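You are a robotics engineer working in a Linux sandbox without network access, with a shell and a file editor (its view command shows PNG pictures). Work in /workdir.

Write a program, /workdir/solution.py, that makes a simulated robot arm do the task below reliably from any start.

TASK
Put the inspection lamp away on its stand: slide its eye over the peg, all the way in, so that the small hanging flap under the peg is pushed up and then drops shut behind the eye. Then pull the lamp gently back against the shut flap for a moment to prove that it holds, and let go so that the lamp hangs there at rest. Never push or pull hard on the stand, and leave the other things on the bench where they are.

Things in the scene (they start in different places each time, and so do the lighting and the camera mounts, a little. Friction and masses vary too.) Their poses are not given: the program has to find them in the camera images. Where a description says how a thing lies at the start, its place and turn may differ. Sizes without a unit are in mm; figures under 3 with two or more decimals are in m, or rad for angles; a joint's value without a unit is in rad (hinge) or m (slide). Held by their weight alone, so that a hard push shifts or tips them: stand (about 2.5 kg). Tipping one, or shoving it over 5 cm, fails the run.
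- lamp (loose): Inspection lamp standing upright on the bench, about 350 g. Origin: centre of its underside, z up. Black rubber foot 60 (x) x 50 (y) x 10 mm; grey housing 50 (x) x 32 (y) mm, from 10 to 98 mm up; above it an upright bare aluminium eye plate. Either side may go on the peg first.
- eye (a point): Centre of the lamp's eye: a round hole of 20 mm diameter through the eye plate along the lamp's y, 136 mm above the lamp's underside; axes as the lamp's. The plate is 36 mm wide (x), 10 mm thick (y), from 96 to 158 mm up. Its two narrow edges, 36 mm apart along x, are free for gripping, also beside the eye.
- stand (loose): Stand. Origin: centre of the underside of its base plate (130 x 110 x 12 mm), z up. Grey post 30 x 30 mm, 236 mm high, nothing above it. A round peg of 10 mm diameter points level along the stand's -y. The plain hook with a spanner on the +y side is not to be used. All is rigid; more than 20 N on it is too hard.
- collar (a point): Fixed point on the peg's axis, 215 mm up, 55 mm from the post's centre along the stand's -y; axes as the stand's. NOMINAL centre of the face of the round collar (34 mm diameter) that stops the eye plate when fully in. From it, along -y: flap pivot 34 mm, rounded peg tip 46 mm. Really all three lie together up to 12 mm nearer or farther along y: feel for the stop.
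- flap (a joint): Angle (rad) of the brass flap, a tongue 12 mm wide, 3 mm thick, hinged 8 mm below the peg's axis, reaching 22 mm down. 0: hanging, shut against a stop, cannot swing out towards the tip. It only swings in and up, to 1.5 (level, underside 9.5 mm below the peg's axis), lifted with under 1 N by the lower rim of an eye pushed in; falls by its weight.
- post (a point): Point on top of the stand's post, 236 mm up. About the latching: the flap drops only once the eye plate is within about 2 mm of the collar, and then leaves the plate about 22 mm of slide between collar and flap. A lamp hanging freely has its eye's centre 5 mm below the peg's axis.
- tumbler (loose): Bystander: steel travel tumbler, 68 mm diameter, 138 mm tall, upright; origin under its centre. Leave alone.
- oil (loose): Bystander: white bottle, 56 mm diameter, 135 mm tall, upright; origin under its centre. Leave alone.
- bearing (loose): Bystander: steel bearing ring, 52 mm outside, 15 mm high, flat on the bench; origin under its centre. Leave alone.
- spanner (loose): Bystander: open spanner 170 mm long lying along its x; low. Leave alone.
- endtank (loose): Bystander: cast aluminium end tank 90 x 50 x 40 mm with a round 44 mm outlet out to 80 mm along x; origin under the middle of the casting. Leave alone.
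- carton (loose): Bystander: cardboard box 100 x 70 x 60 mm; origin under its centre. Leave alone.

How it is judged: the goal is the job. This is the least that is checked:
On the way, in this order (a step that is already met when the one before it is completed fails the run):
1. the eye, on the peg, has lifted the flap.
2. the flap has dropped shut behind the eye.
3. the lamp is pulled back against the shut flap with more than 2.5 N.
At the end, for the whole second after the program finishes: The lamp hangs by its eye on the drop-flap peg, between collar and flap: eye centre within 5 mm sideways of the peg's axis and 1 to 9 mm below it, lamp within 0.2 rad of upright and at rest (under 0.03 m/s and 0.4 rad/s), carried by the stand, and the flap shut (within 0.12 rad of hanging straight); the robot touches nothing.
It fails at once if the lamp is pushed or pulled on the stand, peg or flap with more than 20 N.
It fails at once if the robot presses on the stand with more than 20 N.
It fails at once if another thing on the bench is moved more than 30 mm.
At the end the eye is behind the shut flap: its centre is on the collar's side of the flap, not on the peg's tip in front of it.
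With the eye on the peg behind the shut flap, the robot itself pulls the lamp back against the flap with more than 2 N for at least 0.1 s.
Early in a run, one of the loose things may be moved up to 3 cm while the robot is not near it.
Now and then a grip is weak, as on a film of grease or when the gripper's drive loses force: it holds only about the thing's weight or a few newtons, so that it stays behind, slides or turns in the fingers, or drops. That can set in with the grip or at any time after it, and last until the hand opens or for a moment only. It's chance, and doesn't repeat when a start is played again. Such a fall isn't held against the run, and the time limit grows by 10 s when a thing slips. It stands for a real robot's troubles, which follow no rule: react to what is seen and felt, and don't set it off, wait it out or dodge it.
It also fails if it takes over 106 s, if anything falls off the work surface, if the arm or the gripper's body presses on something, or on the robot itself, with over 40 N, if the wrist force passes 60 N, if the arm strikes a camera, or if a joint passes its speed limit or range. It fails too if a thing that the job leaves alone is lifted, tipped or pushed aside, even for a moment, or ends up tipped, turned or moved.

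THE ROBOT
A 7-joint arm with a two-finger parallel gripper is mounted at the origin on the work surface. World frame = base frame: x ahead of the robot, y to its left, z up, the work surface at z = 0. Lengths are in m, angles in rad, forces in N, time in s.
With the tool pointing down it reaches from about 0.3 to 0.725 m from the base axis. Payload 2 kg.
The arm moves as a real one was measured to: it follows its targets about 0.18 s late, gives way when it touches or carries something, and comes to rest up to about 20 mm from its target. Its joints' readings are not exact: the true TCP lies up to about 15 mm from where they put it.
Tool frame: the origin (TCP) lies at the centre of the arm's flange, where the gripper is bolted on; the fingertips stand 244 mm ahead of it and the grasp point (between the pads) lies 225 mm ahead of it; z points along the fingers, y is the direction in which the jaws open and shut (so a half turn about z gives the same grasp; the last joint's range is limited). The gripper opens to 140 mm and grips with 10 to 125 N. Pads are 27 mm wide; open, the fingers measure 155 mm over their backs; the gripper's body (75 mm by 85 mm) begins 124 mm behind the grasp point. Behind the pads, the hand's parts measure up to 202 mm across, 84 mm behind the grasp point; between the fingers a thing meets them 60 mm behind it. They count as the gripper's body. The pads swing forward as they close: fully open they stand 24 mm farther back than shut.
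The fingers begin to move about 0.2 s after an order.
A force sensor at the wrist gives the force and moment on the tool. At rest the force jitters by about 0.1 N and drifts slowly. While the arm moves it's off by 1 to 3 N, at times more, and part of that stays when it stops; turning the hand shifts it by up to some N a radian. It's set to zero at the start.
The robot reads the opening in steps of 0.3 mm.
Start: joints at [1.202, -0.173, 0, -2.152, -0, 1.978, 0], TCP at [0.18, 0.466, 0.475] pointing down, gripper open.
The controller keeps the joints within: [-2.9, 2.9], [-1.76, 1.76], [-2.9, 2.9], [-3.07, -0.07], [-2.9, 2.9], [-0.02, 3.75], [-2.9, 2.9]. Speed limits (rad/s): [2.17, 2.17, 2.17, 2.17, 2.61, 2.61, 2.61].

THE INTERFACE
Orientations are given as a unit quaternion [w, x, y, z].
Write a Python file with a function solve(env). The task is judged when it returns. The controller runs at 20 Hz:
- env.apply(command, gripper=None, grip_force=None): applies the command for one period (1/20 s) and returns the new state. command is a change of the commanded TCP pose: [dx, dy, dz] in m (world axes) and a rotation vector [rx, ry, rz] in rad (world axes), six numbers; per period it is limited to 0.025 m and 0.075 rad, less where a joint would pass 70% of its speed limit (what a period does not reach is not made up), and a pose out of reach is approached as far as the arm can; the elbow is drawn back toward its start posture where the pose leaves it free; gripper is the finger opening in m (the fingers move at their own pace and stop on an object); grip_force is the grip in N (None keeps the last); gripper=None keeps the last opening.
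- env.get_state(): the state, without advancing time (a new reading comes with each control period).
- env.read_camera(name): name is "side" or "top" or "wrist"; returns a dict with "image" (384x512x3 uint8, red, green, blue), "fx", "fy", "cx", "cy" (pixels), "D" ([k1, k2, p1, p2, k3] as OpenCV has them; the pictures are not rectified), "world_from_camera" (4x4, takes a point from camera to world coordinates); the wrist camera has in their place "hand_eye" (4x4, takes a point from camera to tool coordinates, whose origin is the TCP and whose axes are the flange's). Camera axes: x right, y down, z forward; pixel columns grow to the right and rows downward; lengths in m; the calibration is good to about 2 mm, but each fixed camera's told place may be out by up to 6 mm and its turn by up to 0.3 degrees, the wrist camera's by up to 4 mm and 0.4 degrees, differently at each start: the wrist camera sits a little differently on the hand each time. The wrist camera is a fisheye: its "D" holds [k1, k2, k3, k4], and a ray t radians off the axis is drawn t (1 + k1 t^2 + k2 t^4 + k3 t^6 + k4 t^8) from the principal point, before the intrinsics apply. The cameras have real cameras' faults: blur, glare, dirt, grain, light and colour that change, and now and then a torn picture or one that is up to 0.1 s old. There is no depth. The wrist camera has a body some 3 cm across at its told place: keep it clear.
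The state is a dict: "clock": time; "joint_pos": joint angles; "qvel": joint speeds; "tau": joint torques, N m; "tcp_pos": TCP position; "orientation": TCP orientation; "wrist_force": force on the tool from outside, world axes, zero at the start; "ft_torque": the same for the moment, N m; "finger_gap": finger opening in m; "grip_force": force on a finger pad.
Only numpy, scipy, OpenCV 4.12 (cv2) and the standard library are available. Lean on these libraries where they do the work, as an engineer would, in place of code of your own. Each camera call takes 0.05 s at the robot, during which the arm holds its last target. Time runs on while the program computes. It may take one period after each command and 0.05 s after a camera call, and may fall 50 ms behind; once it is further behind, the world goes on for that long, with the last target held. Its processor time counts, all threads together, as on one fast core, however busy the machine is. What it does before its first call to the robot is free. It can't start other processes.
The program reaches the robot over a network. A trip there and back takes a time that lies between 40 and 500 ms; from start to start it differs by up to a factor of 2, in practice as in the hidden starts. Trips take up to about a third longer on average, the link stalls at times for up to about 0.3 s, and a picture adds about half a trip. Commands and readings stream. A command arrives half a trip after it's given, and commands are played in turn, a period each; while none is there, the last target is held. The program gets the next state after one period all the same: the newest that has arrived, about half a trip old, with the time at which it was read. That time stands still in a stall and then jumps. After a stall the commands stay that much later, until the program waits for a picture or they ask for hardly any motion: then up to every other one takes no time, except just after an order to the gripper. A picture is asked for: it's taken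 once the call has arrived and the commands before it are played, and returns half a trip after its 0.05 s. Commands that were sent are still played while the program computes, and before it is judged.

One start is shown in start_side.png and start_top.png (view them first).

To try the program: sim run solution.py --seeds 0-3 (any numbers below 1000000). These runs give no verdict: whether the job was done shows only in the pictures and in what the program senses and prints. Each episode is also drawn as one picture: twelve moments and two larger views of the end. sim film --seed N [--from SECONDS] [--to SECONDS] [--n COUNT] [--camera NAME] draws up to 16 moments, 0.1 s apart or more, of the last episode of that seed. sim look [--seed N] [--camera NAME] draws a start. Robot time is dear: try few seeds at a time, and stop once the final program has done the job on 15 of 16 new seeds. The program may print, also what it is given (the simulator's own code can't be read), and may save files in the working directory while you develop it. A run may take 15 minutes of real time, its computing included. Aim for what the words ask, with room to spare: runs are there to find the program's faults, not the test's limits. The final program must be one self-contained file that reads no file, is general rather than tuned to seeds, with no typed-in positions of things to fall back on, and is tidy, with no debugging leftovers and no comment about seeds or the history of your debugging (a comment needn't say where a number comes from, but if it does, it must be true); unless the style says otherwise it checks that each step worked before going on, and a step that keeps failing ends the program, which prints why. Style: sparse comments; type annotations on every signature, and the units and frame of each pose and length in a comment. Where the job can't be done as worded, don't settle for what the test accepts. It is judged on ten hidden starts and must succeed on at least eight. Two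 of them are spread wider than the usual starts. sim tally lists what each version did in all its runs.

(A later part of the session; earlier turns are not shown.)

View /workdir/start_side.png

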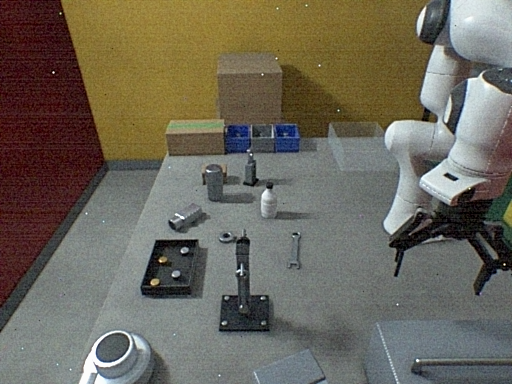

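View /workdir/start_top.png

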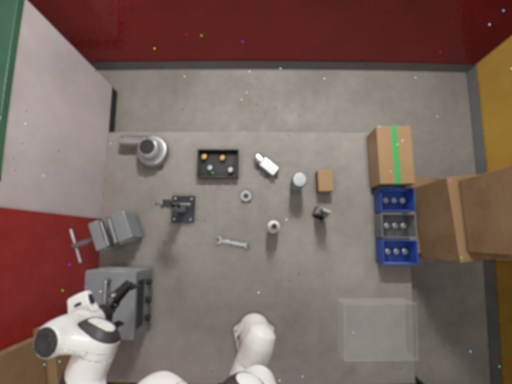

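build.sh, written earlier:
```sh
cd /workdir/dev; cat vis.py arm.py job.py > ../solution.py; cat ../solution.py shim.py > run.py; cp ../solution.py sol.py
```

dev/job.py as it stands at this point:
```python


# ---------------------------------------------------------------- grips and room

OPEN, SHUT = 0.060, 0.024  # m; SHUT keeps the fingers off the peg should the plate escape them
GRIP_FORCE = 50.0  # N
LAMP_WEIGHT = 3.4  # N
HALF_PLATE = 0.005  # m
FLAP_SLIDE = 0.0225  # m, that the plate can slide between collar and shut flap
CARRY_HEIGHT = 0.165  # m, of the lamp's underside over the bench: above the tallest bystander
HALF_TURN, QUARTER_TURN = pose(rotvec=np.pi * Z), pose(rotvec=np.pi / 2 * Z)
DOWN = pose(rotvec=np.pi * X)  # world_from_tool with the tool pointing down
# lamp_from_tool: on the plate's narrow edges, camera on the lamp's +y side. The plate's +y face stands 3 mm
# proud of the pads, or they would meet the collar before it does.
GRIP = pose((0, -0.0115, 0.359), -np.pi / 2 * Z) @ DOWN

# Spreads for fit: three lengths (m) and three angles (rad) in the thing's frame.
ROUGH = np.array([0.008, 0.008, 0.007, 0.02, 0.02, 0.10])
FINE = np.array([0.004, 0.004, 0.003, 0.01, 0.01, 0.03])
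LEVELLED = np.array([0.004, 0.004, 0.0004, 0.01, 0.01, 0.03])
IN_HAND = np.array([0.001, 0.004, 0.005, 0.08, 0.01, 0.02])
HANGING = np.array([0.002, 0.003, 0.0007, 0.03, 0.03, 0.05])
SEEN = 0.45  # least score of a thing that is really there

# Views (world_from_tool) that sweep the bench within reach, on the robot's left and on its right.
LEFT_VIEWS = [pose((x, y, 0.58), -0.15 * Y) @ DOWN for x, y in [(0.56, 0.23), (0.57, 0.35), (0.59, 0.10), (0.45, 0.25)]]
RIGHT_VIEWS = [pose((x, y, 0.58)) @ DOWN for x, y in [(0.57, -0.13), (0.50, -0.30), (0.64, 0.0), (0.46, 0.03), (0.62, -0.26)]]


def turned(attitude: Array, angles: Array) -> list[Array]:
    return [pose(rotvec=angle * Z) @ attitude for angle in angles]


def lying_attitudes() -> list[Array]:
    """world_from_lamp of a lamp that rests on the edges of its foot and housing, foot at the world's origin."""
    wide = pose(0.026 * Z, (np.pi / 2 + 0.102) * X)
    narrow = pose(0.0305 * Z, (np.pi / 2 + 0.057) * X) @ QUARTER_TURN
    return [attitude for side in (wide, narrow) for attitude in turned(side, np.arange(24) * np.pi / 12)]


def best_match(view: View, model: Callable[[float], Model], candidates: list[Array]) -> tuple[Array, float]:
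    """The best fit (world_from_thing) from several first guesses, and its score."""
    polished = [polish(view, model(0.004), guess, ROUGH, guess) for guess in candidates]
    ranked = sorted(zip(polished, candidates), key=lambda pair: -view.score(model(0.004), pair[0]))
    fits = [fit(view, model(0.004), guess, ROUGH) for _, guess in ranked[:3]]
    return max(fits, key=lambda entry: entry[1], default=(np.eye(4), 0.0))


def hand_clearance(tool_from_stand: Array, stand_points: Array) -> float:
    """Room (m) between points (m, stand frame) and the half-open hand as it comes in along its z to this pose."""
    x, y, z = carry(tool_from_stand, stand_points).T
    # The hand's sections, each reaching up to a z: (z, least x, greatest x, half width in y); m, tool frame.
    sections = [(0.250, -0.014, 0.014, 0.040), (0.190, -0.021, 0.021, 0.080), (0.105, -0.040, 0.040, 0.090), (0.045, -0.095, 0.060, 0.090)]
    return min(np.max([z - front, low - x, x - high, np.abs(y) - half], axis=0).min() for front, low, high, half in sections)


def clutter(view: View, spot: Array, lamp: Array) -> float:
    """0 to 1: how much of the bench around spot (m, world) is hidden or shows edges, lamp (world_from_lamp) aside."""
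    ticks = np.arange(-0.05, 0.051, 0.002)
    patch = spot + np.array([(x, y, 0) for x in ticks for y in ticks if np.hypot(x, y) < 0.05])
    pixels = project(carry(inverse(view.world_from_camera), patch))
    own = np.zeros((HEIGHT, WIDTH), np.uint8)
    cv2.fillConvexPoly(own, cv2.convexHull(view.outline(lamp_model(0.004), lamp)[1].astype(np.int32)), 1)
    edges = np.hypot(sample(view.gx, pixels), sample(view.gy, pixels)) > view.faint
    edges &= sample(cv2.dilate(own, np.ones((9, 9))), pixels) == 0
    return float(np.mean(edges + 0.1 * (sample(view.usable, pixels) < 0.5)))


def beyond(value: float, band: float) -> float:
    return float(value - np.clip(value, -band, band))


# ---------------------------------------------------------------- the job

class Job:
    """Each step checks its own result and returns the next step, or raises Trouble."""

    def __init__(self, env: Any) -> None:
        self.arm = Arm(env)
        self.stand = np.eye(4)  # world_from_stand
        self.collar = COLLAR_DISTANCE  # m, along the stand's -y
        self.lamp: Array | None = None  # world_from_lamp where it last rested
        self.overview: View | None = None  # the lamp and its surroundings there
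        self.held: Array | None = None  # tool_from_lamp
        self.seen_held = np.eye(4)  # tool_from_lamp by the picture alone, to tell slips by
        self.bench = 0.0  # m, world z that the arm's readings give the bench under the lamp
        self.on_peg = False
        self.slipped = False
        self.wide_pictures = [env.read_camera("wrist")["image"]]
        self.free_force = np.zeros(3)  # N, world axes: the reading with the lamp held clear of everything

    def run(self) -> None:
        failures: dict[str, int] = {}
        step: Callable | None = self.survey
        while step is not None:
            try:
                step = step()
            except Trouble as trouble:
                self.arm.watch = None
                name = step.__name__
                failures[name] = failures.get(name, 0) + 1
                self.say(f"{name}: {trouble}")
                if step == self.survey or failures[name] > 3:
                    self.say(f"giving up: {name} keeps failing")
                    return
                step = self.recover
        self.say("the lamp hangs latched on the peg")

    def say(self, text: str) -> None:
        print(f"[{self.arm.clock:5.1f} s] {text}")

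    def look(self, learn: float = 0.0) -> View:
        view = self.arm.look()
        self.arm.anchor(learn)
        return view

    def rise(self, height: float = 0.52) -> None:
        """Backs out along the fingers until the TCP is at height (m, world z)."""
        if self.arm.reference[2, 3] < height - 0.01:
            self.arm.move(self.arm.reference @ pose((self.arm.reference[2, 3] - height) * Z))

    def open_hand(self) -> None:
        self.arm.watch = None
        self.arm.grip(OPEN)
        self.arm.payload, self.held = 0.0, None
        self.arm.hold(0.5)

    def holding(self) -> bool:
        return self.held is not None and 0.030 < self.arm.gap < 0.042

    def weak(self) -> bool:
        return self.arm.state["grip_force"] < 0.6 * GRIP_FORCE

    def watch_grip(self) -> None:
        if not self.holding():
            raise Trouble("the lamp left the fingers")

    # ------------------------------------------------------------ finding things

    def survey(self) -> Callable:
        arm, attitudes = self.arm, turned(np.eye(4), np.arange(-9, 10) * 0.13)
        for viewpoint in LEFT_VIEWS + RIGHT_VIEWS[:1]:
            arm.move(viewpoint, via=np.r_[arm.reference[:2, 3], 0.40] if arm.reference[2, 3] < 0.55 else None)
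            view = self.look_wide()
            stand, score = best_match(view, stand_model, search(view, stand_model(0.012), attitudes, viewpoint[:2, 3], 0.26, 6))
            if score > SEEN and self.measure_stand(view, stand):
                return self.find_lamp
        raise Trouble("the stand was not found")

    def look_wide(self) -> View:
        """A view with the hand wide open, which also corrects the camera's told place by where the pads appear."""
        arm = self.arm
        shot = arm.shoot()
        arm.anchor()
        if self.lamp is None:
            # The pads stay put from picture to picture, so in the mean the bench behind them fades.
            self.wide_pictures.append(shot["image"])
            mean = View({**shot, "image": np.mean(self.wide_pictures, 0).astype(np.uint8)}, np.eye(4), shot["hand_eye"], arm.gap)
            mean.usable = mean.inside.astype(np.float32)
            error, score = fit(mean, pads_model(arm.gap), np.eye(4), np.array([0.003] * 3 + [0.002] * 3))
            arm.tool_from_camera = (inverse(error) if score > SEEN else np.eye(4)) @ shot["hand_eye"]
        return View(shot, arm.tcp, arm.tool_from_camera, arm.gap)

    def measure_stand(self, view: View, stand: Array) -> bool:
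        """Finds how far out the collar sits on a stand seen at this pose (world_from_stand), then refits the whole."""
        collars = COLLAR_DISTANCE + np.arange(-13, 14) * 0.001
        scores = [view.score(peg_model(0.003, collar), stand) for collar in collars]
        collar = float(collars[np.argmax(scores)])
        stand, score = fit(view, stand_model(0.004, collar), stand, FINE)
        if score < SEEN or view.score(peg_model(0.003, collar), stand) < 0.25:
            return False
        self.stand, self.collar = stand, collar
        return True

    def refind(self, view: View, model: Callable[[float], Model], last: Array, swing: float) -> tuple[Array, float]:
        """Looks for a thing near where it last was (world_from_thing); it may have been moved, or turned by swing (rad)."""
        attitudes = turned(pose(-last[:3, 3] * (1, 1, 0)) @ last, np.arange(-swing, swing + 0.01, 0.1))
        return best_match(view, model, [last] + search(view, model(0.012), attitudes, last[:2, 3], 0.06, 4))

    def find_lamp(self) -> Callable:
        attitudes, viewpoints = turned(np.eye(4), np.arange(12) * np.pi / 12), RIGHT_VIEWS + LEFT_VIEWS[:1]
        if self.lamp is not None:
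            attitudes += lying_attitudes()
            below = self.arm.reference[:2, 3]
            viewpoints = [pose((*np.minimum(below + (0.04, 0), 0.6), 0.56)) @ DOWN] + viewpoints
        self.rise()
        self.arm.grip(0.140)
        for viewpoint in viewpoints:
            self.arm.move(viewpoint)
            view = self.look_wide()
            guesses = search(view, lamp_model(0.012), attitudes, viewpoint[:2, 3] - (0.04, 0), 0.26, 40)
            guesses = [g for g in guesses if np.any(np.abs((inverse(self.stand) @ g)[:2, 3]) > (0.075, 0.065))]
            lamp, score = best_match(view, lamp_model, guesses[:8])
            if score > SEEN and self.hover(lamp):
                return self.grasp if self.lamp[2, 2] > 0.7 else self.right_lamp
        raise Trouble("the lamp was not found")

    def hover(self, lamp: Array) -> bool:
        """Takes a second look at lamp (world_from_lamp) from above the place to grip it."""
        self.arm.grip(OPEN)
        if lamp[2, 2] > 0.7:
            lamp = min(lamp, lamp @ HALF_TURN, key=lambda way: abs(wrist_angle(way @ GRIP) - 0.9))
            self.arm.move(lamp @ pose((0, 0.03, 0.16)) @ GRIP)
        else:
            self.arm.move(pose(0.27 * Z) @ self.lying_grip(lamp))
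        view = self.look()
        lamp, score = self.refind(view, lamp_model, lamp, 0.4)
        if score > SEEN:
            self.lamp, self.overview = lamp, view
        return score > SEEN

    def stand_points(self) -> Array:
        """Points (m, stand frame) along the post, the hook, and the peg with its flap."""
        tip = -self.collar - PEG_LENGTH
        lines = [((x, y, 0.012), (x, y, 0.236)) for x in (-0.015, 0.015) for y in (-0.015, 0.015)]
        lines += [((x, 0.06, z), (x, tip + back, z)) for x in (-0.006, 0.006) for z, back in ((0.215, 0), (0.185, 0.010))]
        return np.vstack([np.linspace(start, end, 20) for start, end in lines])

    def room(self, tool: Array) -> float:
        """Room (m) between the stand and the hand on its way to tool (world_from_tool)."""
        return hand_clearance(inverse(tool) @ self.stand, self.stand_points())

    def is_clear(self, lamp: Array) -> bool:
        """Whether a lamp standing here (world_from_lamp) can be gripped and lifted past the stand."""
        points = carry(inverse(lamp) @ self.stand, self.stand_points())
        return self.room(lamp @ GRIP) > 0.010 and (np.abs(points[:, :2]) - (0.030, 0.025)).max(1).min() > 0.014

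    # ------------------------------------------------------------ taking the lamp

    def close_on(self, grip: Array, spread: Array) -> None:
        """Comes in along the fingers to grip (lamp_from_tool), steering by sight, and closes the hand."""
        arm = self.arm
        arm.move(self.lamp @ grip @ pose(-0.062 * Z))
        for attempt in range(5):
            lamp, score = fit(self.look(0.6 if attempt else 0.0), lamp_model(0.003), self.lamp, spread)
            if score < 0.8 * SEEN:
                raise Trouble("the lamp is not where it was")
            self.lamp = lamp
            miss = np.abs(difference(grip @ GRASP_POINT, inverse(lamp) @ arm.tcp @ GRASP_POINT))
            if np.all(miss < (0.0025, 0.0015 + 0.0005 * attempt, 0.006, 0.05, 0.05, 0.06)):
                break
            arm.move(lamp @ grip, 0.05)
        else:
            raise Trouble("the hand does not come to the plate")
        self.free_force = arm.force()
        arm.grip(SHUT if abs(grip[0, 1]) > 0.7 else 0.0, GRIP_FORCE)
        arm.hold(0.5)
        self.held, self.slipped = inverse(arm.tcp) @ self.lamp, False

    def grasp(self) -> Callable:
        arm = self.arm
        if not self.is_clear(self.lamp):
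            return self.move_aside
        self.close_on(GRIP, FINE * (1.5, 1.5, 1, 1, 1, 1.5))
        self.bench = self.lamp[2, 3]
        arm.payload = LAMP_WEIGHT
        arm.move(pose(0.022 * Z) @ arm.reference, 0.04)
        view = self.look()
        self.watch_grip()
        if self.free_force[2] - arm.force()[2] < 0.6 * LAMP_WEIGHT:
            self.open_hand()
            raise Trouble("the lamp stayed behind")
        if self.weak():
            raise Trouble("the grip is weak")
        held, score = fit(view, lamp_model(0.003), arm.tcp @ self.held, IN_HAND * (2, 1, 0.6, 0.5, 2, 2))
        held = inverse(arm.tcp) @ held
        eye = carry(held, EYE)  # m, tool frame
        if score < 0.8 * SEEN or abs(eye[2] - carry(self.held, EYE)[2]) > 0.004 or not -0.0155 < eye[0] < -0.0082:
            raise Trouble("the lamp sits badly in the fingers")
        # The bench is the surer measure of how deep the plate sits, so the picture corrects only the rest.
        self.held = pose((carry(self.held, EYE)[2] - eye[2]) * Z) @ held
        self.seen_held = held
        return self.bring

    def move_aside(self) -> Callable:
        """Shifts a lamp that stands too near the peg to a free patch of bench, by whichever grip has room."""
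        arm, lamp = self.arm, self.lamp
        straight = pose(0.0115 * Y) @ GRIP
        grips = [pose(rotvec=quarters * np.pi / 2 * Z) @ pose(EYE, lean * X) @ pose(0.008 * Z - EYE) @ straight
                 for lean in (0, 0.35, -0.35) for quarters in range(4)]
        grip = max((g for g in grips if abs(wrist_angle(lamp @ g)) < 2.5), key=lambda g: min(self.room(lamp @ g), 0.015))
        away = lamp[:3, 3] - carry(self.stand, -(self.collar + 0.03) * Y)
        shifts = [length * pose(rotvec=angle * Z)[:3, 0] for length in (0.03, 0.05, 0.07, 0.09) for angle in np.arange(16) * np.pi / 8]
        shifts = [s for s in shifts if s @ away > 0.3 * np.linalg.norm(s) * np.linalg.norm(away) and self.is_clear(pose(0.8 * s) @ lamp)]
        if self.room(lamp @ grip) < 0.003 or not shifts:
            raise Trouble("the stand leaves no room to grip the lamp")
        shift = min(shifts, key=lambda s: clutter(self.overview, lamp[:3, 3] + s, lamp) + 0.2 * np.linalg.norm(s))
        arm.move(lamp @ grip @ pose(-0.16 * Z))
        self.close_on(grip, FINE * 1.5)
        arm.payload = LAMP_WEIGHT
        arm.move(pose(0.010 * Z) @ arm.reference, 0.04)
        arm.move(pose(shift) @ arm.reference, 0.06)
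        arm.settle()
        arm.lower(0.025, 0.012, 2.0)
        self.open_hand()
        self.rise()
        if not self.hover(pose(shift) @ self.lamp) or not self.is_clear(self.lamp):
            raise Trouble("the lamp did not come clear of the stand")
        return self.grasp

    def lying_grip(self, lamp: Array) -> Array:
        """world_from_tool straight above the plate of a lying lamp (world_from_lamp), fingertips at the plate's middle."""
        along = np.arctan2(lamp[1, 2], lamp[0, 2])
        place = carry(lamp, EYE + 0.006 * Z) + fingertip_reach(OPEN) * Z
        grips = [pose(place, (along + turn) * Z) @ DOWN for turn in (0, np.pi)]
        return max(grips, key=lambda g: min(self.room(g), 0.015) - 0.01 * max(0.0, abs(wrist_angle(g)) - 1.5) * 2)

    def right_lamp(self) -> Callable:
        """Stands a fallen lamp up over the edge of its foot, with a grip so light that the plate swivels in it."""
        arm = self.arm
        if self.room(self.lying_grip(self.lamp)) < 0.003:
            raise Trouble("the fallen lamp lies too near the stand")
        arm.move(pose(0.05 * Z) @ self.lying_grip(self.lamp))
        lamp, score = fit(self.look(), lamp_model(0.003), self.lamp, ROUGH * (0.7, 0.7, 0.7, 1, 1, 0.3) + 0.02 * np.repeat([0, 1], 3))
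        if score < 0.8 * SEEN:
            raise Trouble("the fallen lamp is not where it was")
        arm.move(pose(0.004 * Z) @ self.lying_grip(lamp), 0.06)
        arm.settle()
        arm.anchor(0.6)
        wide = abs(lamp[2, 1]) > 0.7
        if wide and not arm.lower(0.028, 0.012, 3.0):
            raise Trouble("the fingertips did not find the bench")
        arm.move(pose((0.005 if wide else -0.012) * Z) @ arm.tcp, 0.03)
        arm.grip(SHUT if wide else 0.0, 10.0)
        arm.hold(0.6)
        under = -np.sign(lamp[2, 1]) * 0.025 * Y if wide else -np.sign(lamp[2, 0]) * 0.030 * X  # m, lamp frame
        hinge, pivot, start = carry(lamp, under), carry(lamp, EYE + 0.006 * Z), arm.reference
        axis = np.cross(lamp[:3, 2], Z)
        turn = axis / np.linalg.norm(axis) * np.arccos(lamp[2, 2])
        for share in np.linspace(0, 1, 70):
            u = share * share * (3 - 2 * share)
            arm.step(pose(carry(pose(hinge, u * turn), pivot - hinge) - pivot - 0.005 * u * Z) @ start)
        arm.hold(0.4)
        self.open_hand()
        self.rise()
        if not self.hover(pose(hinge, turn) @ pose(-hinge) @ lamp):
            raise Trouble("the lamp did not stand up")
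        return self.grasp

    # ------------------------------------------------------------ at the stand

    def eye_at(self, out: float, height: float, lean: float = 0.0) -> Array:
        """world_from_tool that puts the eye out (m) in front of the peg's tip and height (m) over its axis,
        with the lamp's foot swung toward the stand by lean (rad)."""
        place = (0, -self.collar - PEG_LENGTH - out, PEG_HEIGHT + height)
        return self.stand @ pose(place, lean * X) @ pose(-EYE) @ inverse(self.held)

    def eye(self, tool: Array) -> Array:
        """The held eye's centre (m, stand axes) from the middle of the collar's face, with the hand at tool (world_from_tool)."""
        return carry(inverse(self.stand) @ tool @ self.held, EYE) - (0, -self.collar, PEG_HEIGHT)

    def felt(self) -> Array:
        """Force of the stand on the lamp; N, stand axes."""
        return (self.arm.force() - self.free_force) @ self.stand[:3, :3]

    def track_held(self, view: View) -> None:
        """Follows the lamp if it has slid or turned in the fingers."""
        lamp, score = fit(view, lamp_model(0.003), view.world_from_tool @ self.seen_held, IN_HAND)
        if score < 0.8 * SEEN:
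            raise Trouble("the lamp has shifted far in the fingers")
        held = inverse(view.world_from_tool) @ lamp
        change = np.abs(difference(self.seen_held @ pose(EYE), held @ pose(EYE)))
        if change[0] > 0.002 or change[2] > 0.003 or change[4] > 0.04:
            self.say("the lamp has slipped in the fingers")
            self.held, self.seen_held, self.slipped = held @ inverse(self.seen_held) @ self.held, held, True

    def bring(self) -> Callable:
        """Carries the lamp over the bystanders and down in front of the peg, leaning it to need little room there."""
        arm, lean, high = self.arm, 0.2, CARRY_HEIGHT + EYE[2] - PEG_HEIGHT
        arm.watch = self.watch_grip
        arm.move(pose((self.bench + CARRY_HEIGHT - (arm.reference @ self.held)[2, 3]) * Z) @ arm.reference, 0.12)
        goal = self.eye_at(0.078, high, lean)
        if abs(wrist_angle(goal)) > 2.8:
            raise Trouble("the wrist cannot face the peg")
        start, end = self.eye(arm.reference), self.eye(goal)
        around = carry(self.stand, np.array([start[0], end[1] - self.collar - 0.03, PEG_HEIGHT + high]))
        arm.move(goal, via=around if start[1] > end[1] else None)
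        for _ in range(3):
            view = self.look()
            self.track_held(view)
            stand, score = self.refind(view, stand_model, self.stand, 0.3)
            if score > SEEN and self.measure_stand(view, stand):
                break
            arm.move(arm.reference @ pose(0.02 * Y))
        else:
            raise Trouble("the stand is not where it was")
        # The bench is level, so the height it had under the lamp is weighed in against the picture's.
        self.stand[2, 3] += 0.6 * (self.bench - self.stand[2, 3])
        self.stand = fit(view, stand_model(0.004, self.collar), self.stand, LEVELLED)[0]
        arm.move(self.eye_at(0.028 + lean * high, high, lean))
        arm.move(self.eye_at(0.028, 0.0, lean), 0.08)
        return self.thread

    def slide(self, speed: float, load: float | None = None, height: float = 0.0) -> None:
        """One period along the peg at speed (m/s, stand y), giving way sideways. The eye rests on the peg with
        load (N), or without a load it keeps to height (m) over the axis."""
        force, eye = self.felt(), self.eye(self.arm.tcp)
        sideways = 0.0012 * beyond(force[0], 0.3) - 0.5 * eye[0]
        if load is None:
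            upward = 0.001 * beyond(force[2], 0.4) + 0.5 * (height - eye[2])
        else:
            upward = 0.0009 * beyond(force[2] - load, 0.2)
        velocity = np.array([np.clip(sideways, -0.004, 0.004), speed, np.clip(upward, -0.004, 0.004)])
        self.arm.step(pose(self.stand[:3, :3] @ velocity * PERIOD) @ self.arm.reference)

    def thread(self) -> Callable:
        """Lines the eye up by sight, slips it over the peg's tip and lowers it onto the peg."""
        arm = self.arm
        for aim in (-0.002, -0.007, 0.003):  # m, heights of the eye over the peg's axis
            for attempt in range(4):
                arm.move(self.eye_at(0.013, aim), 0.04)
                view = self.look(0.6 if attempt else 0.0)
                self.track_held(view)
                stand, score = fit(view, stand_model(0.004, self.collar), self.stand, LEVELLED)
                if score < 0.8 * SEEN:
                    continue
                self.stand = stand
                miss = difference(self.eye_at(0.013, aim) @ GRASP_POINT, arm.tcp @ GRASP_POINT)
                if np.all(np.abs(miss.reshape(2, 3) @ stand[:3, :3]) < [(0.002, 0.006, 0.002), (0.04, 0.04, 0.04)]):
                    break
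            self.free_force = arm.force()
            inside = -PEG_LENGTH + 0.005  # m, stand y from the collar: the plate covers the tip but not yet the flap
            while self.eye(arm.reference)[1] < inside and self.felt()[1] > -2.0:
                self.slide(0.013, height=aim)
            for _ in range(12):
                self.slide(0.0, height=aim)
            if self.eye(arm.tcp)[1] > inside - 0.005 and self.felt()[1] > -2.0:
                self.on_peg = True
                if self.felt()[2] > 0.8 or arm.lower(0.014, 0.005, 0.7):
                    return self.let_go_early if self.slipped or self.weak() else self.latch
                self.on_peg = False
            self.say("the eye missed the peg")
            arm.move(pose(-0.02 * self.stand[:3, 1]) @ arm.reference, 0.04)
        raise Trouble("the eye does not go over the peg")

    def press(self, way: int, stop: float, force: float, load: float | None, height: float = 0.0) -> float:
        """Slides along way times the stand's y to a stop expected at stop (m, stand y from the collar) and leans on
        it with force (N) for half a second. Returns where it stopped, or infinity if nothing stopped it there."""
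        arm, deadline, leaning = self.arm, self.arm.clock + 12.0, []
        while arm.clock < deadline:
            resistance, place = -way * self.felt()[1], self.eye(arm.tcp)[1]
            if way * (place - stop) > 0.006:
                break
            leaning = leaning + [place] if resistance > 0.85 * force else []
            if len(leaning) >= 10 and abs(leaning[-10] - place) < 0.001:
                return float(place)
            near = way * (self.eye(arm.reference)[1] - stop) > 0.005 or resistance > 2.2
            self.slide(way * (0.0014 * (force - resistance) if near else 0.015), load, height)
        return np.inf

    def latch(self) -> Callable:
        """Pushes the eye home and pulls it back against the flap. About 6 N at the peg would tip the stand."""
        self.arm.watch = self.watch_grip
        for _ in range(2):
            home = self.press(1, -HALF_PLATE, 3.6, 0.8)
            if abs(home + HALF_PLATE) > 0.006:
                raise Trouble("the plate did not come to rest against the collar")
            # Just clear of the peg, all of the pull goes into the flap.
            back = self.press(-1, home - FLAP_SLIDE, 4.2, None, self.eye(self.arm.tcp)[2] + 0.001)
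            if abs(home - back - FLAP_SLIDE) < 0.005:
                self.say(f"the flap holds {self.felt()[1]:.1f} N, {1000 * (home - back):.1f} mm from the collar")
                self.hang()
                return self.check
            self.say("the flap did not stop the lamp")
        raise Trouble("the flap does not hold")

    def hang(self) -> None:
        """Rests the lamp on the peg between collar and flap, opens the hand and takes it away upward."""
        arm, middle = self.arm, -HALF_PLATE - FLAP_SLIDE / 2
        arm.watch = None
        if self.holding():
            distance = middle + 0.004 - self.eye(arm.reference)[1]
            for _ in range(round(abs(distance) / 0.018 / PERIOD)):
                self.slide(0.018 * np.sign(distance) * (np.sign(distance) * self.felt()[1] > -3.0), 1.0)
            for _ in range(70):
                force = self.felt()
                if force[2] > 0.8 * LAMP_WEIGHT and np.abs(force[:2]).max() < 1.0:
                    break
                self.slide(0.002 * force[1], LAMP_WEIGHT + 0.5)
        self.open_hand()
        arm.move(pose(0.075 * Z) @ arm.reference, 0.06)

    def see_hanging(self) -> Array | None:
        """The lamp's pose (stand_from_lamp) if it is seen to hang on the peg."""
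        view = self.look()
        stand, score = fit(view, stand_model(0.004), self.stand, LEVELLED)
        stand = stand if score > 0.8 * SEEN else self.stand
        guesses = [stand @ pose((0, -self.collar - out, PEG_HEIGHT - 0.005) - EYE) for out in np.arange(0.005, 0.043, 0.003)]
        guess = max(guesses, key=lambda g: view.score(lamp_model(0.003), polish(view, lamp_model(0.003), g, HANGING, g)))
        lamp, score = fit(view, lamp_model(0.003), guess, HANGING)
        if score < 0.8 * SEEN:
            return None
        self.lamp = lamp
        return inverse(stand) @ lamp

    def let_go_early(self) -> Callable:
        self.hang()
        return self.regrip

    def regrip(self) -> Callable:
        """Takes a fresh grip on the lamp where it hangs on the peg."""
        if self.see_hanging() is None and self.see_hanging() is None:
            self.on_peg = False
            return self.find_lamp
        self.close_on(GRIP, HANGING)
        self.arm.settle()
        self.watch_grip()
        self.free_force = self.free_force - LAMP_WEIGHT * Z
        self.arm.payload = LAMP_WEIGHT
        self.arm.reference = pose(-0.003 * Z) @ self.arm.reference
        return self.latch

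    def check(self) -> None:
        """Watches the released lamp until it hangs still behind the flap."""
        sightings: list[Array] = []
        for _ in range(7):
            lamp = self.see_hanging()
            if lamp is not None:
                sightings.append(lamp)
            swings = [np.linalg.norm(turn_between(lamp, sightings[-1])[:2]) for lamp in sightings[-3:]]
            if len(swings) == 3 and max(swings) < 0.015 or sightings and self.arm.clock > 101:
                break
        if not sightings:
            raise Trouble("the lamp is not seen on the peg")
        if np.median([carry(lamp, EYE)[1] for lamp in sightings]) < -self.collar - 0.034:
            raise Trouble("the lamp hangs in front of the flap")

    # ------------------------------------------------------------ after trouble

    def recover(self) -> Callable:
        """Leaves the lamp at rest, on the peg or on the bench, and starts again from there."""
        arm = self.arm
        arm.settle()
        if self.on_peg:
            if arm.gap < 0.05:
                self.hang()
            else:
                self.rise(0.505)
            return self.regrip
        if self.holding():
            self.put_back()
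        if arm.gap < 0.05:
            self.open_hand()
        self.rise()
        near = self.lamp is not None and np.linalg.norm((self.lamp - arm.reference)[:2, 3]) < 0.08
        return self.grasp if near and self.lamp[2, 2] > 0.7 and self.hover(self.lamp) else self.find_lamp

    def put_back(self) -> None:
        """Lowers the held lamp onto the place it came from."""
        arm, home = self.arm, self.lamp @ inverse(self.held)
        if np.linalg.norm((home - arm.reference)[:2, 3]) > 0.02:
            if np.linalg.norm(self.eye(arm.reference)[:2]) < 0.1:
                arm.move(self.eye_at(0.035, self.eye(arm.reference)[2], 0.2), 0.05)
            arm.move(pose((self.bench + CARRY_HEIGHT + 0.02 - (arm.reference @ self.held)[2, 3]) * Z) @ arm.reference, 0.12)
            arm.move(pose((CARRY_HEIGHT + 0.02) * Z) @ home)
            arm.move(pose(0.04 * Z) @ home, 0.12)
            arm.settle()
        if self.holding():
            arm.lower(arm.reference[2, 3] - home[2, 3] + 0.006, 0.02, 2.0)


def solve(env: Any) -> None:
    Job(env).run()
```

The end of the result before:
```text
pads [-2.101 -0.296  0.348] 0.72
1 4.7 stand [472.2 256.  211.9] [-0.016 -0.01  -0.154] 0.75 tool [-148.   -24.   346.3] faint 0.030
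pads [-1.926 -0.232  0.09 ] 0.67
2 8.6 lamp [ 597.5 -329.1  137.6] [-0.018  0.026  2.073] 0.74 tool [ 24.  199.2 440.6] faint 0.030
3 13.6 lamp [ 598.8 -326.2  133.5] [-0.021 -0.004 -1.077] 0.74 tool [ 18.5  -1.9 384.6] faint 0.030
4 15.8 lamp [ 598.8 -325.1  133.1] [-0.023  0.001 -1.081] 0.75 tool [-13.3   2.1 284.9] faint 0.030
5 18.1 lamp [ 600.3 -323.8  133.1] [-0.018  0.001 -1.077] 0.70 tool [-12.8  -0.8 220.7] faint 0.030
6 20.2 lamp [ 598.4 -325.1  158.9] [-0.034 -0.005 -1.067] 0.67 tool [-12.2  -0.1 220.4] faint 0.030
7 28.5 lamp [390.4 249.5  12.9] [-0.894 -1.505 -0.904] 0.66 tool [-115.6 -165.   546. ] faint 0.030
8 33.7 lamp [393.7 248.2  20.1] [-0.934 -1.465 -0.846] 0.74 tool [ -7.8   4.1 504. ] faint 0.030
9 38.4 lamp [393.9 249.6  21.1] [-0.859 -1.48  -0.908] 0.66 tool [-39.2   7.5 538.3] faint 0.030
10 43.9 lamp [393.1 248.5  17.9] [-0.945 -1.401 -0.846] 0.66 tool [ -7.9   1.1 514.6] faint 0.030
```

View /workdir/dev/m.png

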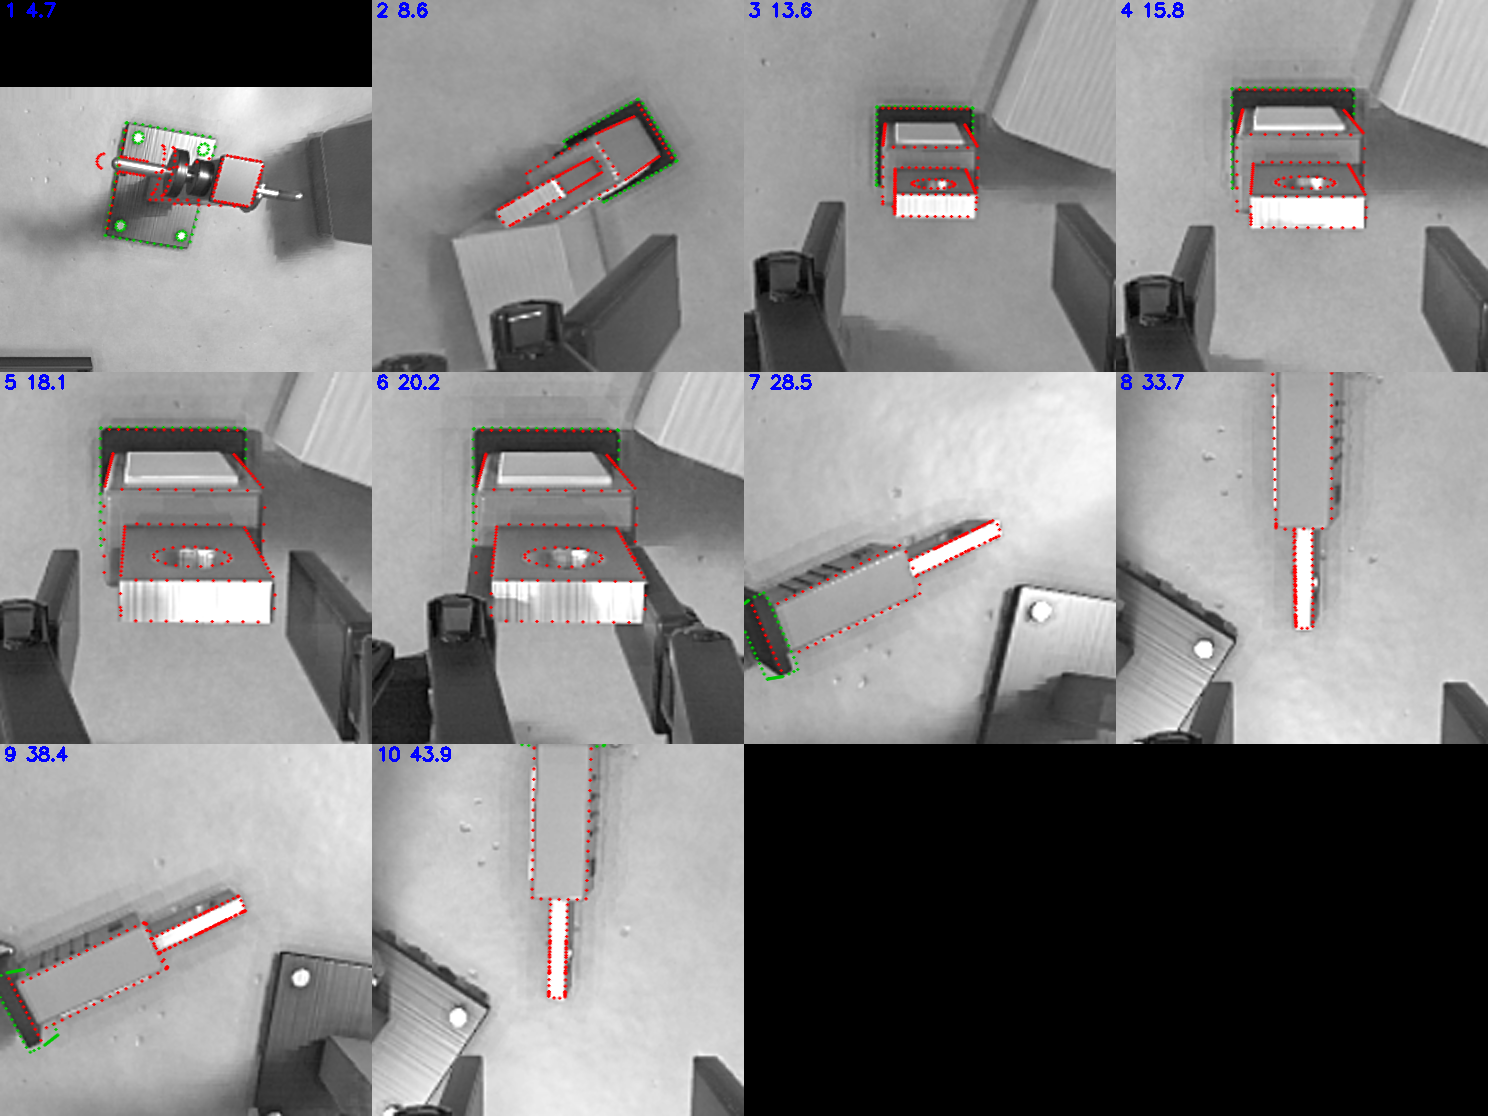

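```bash
cd /workdir/dev; python3 - <<'E'
s=open('job.py').read()
s=s.replace('''    sections = [(0.250, -0.014, 0.014, 0.040), (0.190, -0.021, 0.021, 0.080), (0.105, -0.040, 0.040, 0.090), (0.045, -0.095, 0.060, 0.090)]
''','''    sections = [(0.250, -0.014, 0.014, 0.040), (0.190, -0.021, 0.021, 0.080), (0.105, -0.040, 0.040, 0.046),
                (0.045, -0.092, 0.0, 0.035), (0.015, -0.058, 0.058, 0.058)]
''')
a=s.index('    def lying_grip');b=s.index('    # ------------------------------------------------------------ at the stand')
s=s[:a]+'''    def lying_grip(self, lamp: Array) -> tuple[Array, float]:
        """world_from_tool with the fingertips at the plate of a lying lamp (world_from_lamp), leaning only if it must,
        and the room (m) it has from the stand while it rights the lamp."""
        along, place = np.arctan2(lamp[1, 2], lamp[0, 2]), carry(lamp, SWIVEL)
        grips = [pose(place, (along + turn) * Z) @ pose(rotvec=lean * Y) @ pose(fingertip_reach(OPEN) * Z) @ DOWN
                 for lean in (0, 0.25, -0.25, 0.5, -0.5) for turn in (0, np.pi)]
        shifts = [carry(righting(lamp, share), place) - place for share in np.linspace(0, 1, 5)]
        rated = [(grip, min(self.room(pose(shift) @ grip) for shift in shifts)) for grip in grips if abs(wrist_angle(grip)) < 2.6]
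        return max(rated, key=lambda pair: min(pair[1], 0.015) - 0.03 * pair[0][2, 2] - 0.001 * abs(wrist_angle(pair[0])))

    def right_lamp(self) -> Callable:
        """Stands a fallen lamp up over the edge of its foot, with a grip so light that the plate swivels in it."""
        arm = self.arm
        grip, room = self.lying_grip(self.lamp)
        if room < 0.003:
            raise Trouble("the fallen lamp lies too near the stand")
        arm.move(grip @ pose(-0.25 * Z))
        arm.move(grip @ pose(-0.05 * Z))
        lamp, score = fit(self.look(), lamp_model(0.003), self.lamp, np.repeat([0.005, 0.04], 3))
        if score < 0.8 * SEEN:
            raise Trouble("the fallen lamp is not where it was")
        place = carry(lamp, SWIVEL)
        arm.move(pose(place - carry(self.lamp, SWIVEL) + 0.002 * Z) @ grip, 0.06)
        arm.settle()
        arm.anchor(0.6)
        flat = abs(lamp[2, 1]) > 0.7
        if flat and not arm.lower(0.028, 0.012, 3.0):
            raise Trouble("the fingertips did not find the bench")
        arm.move(pose((0.005 if flat else -0.012) * Z) @ arm.tcp, 0.03)
        arm.grip(SHUT if flat else 0.0, 10.0)
        arm.hold(0.6)
        start = arm.reference
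        for share in np.linspace(0, 1, 70):
            u = share * share * (3 - 2 * share)
            arm.step(pose(carry(righting(lamp, u), place) - place - 0.005 * u * Z) @ start)
        arm.hold(0.4)
        self.open_hand()
        self.rise()
        if not self.hover(righting(lamp, 1.0) @ lamp):
            raise Trouble("the lamp did not stand up")
        return self.grasp

'''+s[b:]
s=s.replace("self.arm.move(pose(0.27 * Z) @ self.lying_grip(lamp))","self.arm.move(self.lying_grip(lamp)[0] @ pose(-0.29 * Z))")
s=s.replace('''def best_match(''','''def righting(lamp: Array, share: float) -> Array:
    """Motion (world frame) that tips a lying lamp (world_from_lamp) this share of the way up over its foot's edge."""
    edge = -np.sign(lamp[2, 1]) * 0.025 * Y if abs(lamp[2, 1]) > 0.7 else -np.sign(lamp[2, 0]) * 0.030 * X  # m, lamp frame
    hinge, axis = carry(lamp, edge), np.cross(lamp[:3, 2], Z)
    return pose(hinge, share * np.arccos(lamp[2, 2]) * axis / np.linalg.norm(axis)) @ pose(-hinge)


def best_match(''')
s=s.replace('''
# Spreads for fit''','''SWIVEL = EYE + 0.006 * Z  # m, lamp frame: where a fallen lamp is taken

# Spreads for fit''')
open('job.py','w').write(s)
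E
sh build.sh; cat run.py fault_drop.py > run_drop.py
cat > fault2.py <<'E'


_st = {'a': 0, 'b': 0}
_th = Job.track_held
def _fth(self, view):
    _st['a'] += 1
    if _st['a'] == 2: raise Trouble('INJECT shifted')
    _th(self, view)
    if _st['a'] > 3: self.slipped = True
Job.track_held = _fth
E
cat run.py fault2.py > run_f2.py
cd ..; (sim run dev/run_f2.py --seeds 19 > dev/o1.txt 2>&1 &  sim run dev/run_drop.py --seeds 7 > dev/o2.txt 2>&1 & sim run dev/run_drop.py --seeds 5 > dev/o3.txt 2>&1; wait); cat dev/o[123].txt
```

```text
seed 19: stopped at 106.01 s: out of time (106.01 s, 7.99 s of it while the program computed)
  peaks (forces smoothed over 0.04 s; joint_speed as a share of its limit): {'wrist_N': 14.69, 'joint_speed': 0.45}
  printed:
      0.0 survey 
      14.1 find_lamp  stand [438. 167.   3.] -0.32 collar 0.049 bench 0.0
      21.9 grasp 
      29.9 bring tool eye [-13.    0.1 222.4]
      35.5 thread eye [  0.4 -84.4  42.5] F [-0.  -0.4 -3.6] stand [433. 171.  -4.] -0.32 collar 0.050 bench -1.9
    [ 37.2 s] thread: INJECT shifted
      37.2 recover eye [ -0.8 -60.9  -3.2] F [-0.1  0.1 -3.7]
      37.9 put_back eye [ -0.3 -62.1  -3. ] F [-0.2 -0.1 -3.8]
      48.6 grasp 
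      55.3 bring tool eye [-12.1  -0.  222.3]
      61.2 thread eye [  1.5 -83.7  42.7] F [-0.3 -0.3 -3.8] stand [429. 161.  -4.] -0.20 collar 0.050 bench -2.4
      69.0 hang eye [ -1.2 -38.6  -5.8] F [-1.  -1.3  2.4]
      73.7 regrip 
    [ 83.3 s] regrip: the hand does not come to the plate
      83.3 recover 
      84.8 regrip 
      95.6 latch eye [-2.2 -4.9 -3.6] F [ 0.3 -0.5  3.3]
      95.6 press eye [-2.2 -4.9 -3.6] F [ 0.3 -0.5  3.3]
    [ 96.9 s] latch: the plate did not come to rest against the collar
      96.9 recover eye [-2.2  1.2 -3.3] F [ 0.  -0.7  0.7]
      97.5 hang eye [-1.8  2.8 -3.3] F [-0.3 -1.1  1. ]
      102.7 regrip 
    log 9
seed 19 drawn, picture: /workdir/pics/film_10_19.png
1 run
seed 7: ran (96.32 s, 6.9 s of it while the program computed)
  peaks (forces smoothed over 0.04 s; joint_speed as a share of its limit): {'wrist_N': 9.76, 'joint_speed': 0.59}
  printed:
      0.0 survey 
      5.1 find_lamp  stand [596. 362.  -5.] -0.21 collar 0.050 bench 0.0
      12.2 grasp 
      19.3 bring tool eye [-13.1   0.  222.3]
    INJECT drop 21.775
    [ 22.5 s] bring: the lamp left the fingers
      22.5 recover eye [ -17.6 -241.    86.4] F [ 0.   1.4 -1.3]
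      24.1 find_lamp  stand [596. 362.  -5.] -0.21 collar 0.050 bench -3.0
      32.8 right_lamp 
      52.1 grasp 
      61.0 bring tool eye [-11.2   0.3 222.7]
      66.6 thread eye [  2.8 -87.5  59.6] F [-0.5 -0.5 -2.7] stand [592. 363.  -5.] -0.20 collar 0.050 bench -3.1
      72.7 latch eye [  0.3 -42.6  -4.9] F [-0.4 -0.2  1.4]
      72.7 press eye [  0.3 -42.6  -4.9] F [-0.4 -0.2  1.4]
      78.1 press eye [ 0.3 -5.4 -3.8] F [ 0.  -3.3  1.4]
    [ 83.5 s] the flap holds 3.8 N, 23.2 mm from the collar
      83.5 hang eye [  0.9 -28.6  -2.7] F [ 0.5  3.8 -0.6]
      90.3 check 
    [ 94.5 s] the lamp hangs latched on the peg
    log 8
seed 7 drawn, picture: /workdir/pics/film_11_7.png
1 run
seed 5: stopped at 106.01 s: out of time (106.01 s, 7.64 s of it while the program computed)
  peaks (forces smoothed over 0.04 s; joint_speed as a share of its limit): {'wrist_N': 14.09, 'joint_speed': 0.48}
  printed:
      0.0 survey 
      4.7 find_lamp  stand [488. 341.  -4.] -0.15 collar 0.044 bench 0.0
      13.6 grasp 
      20.1 bring tool eye [-12.3  -0.3 221.2]
    INJECT drop 22.8
    [ 23.4 s] bring: the lamp left the fingers
      23.4 recover eye [  58.2 -247.2   89.7] F [-1.7  2.2 -1.3]
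      24.9 find_lamp  stand [488. 341.  -4.] -0.15 collar 0.044 bench -1.7
      32.3 right_lamp 
    [ 46.6 s] right_lamp: the lamp did not stand up
      46.6 recover 
      47.7 find_lamp  stand [488. 341.  -4.] -0.15 collar 0.044 bench -1.7
      53.6 right_lamp 
      67.9 grasp 
      74.3 bring tool eye [-13.8  -0.4 222.8]
      81.5 thread eye [  0.  -80.8  39.1] F [ 0.5 -0.6 -3. ] stand [485. 345.  -4.] -0.16 collar 0.045 bench -3.3
      89.0 latch eye [ -0.3 -41.3  -5.7] F [-0.5 -0.6  1.5]
      89.0 press eye [ -0.3 -41.3  -5.7] F [-0.5 -0.6  1.5]
      94.5 press eye [ 0.3 -4.3 -5. ] F [ 0.1 -3.3  1.3]
    [ 98.8 s] the flap holds 4.0 N, 22.7 mm from the collar
      98.8 hang eye [ -0.1 -27.   -4. ] F [-0.7  4.  -0.7]
      105.5 check 
    log 10
seed 5 drawn, picture: /workdir/pics/film_12_5.png
1 run
```

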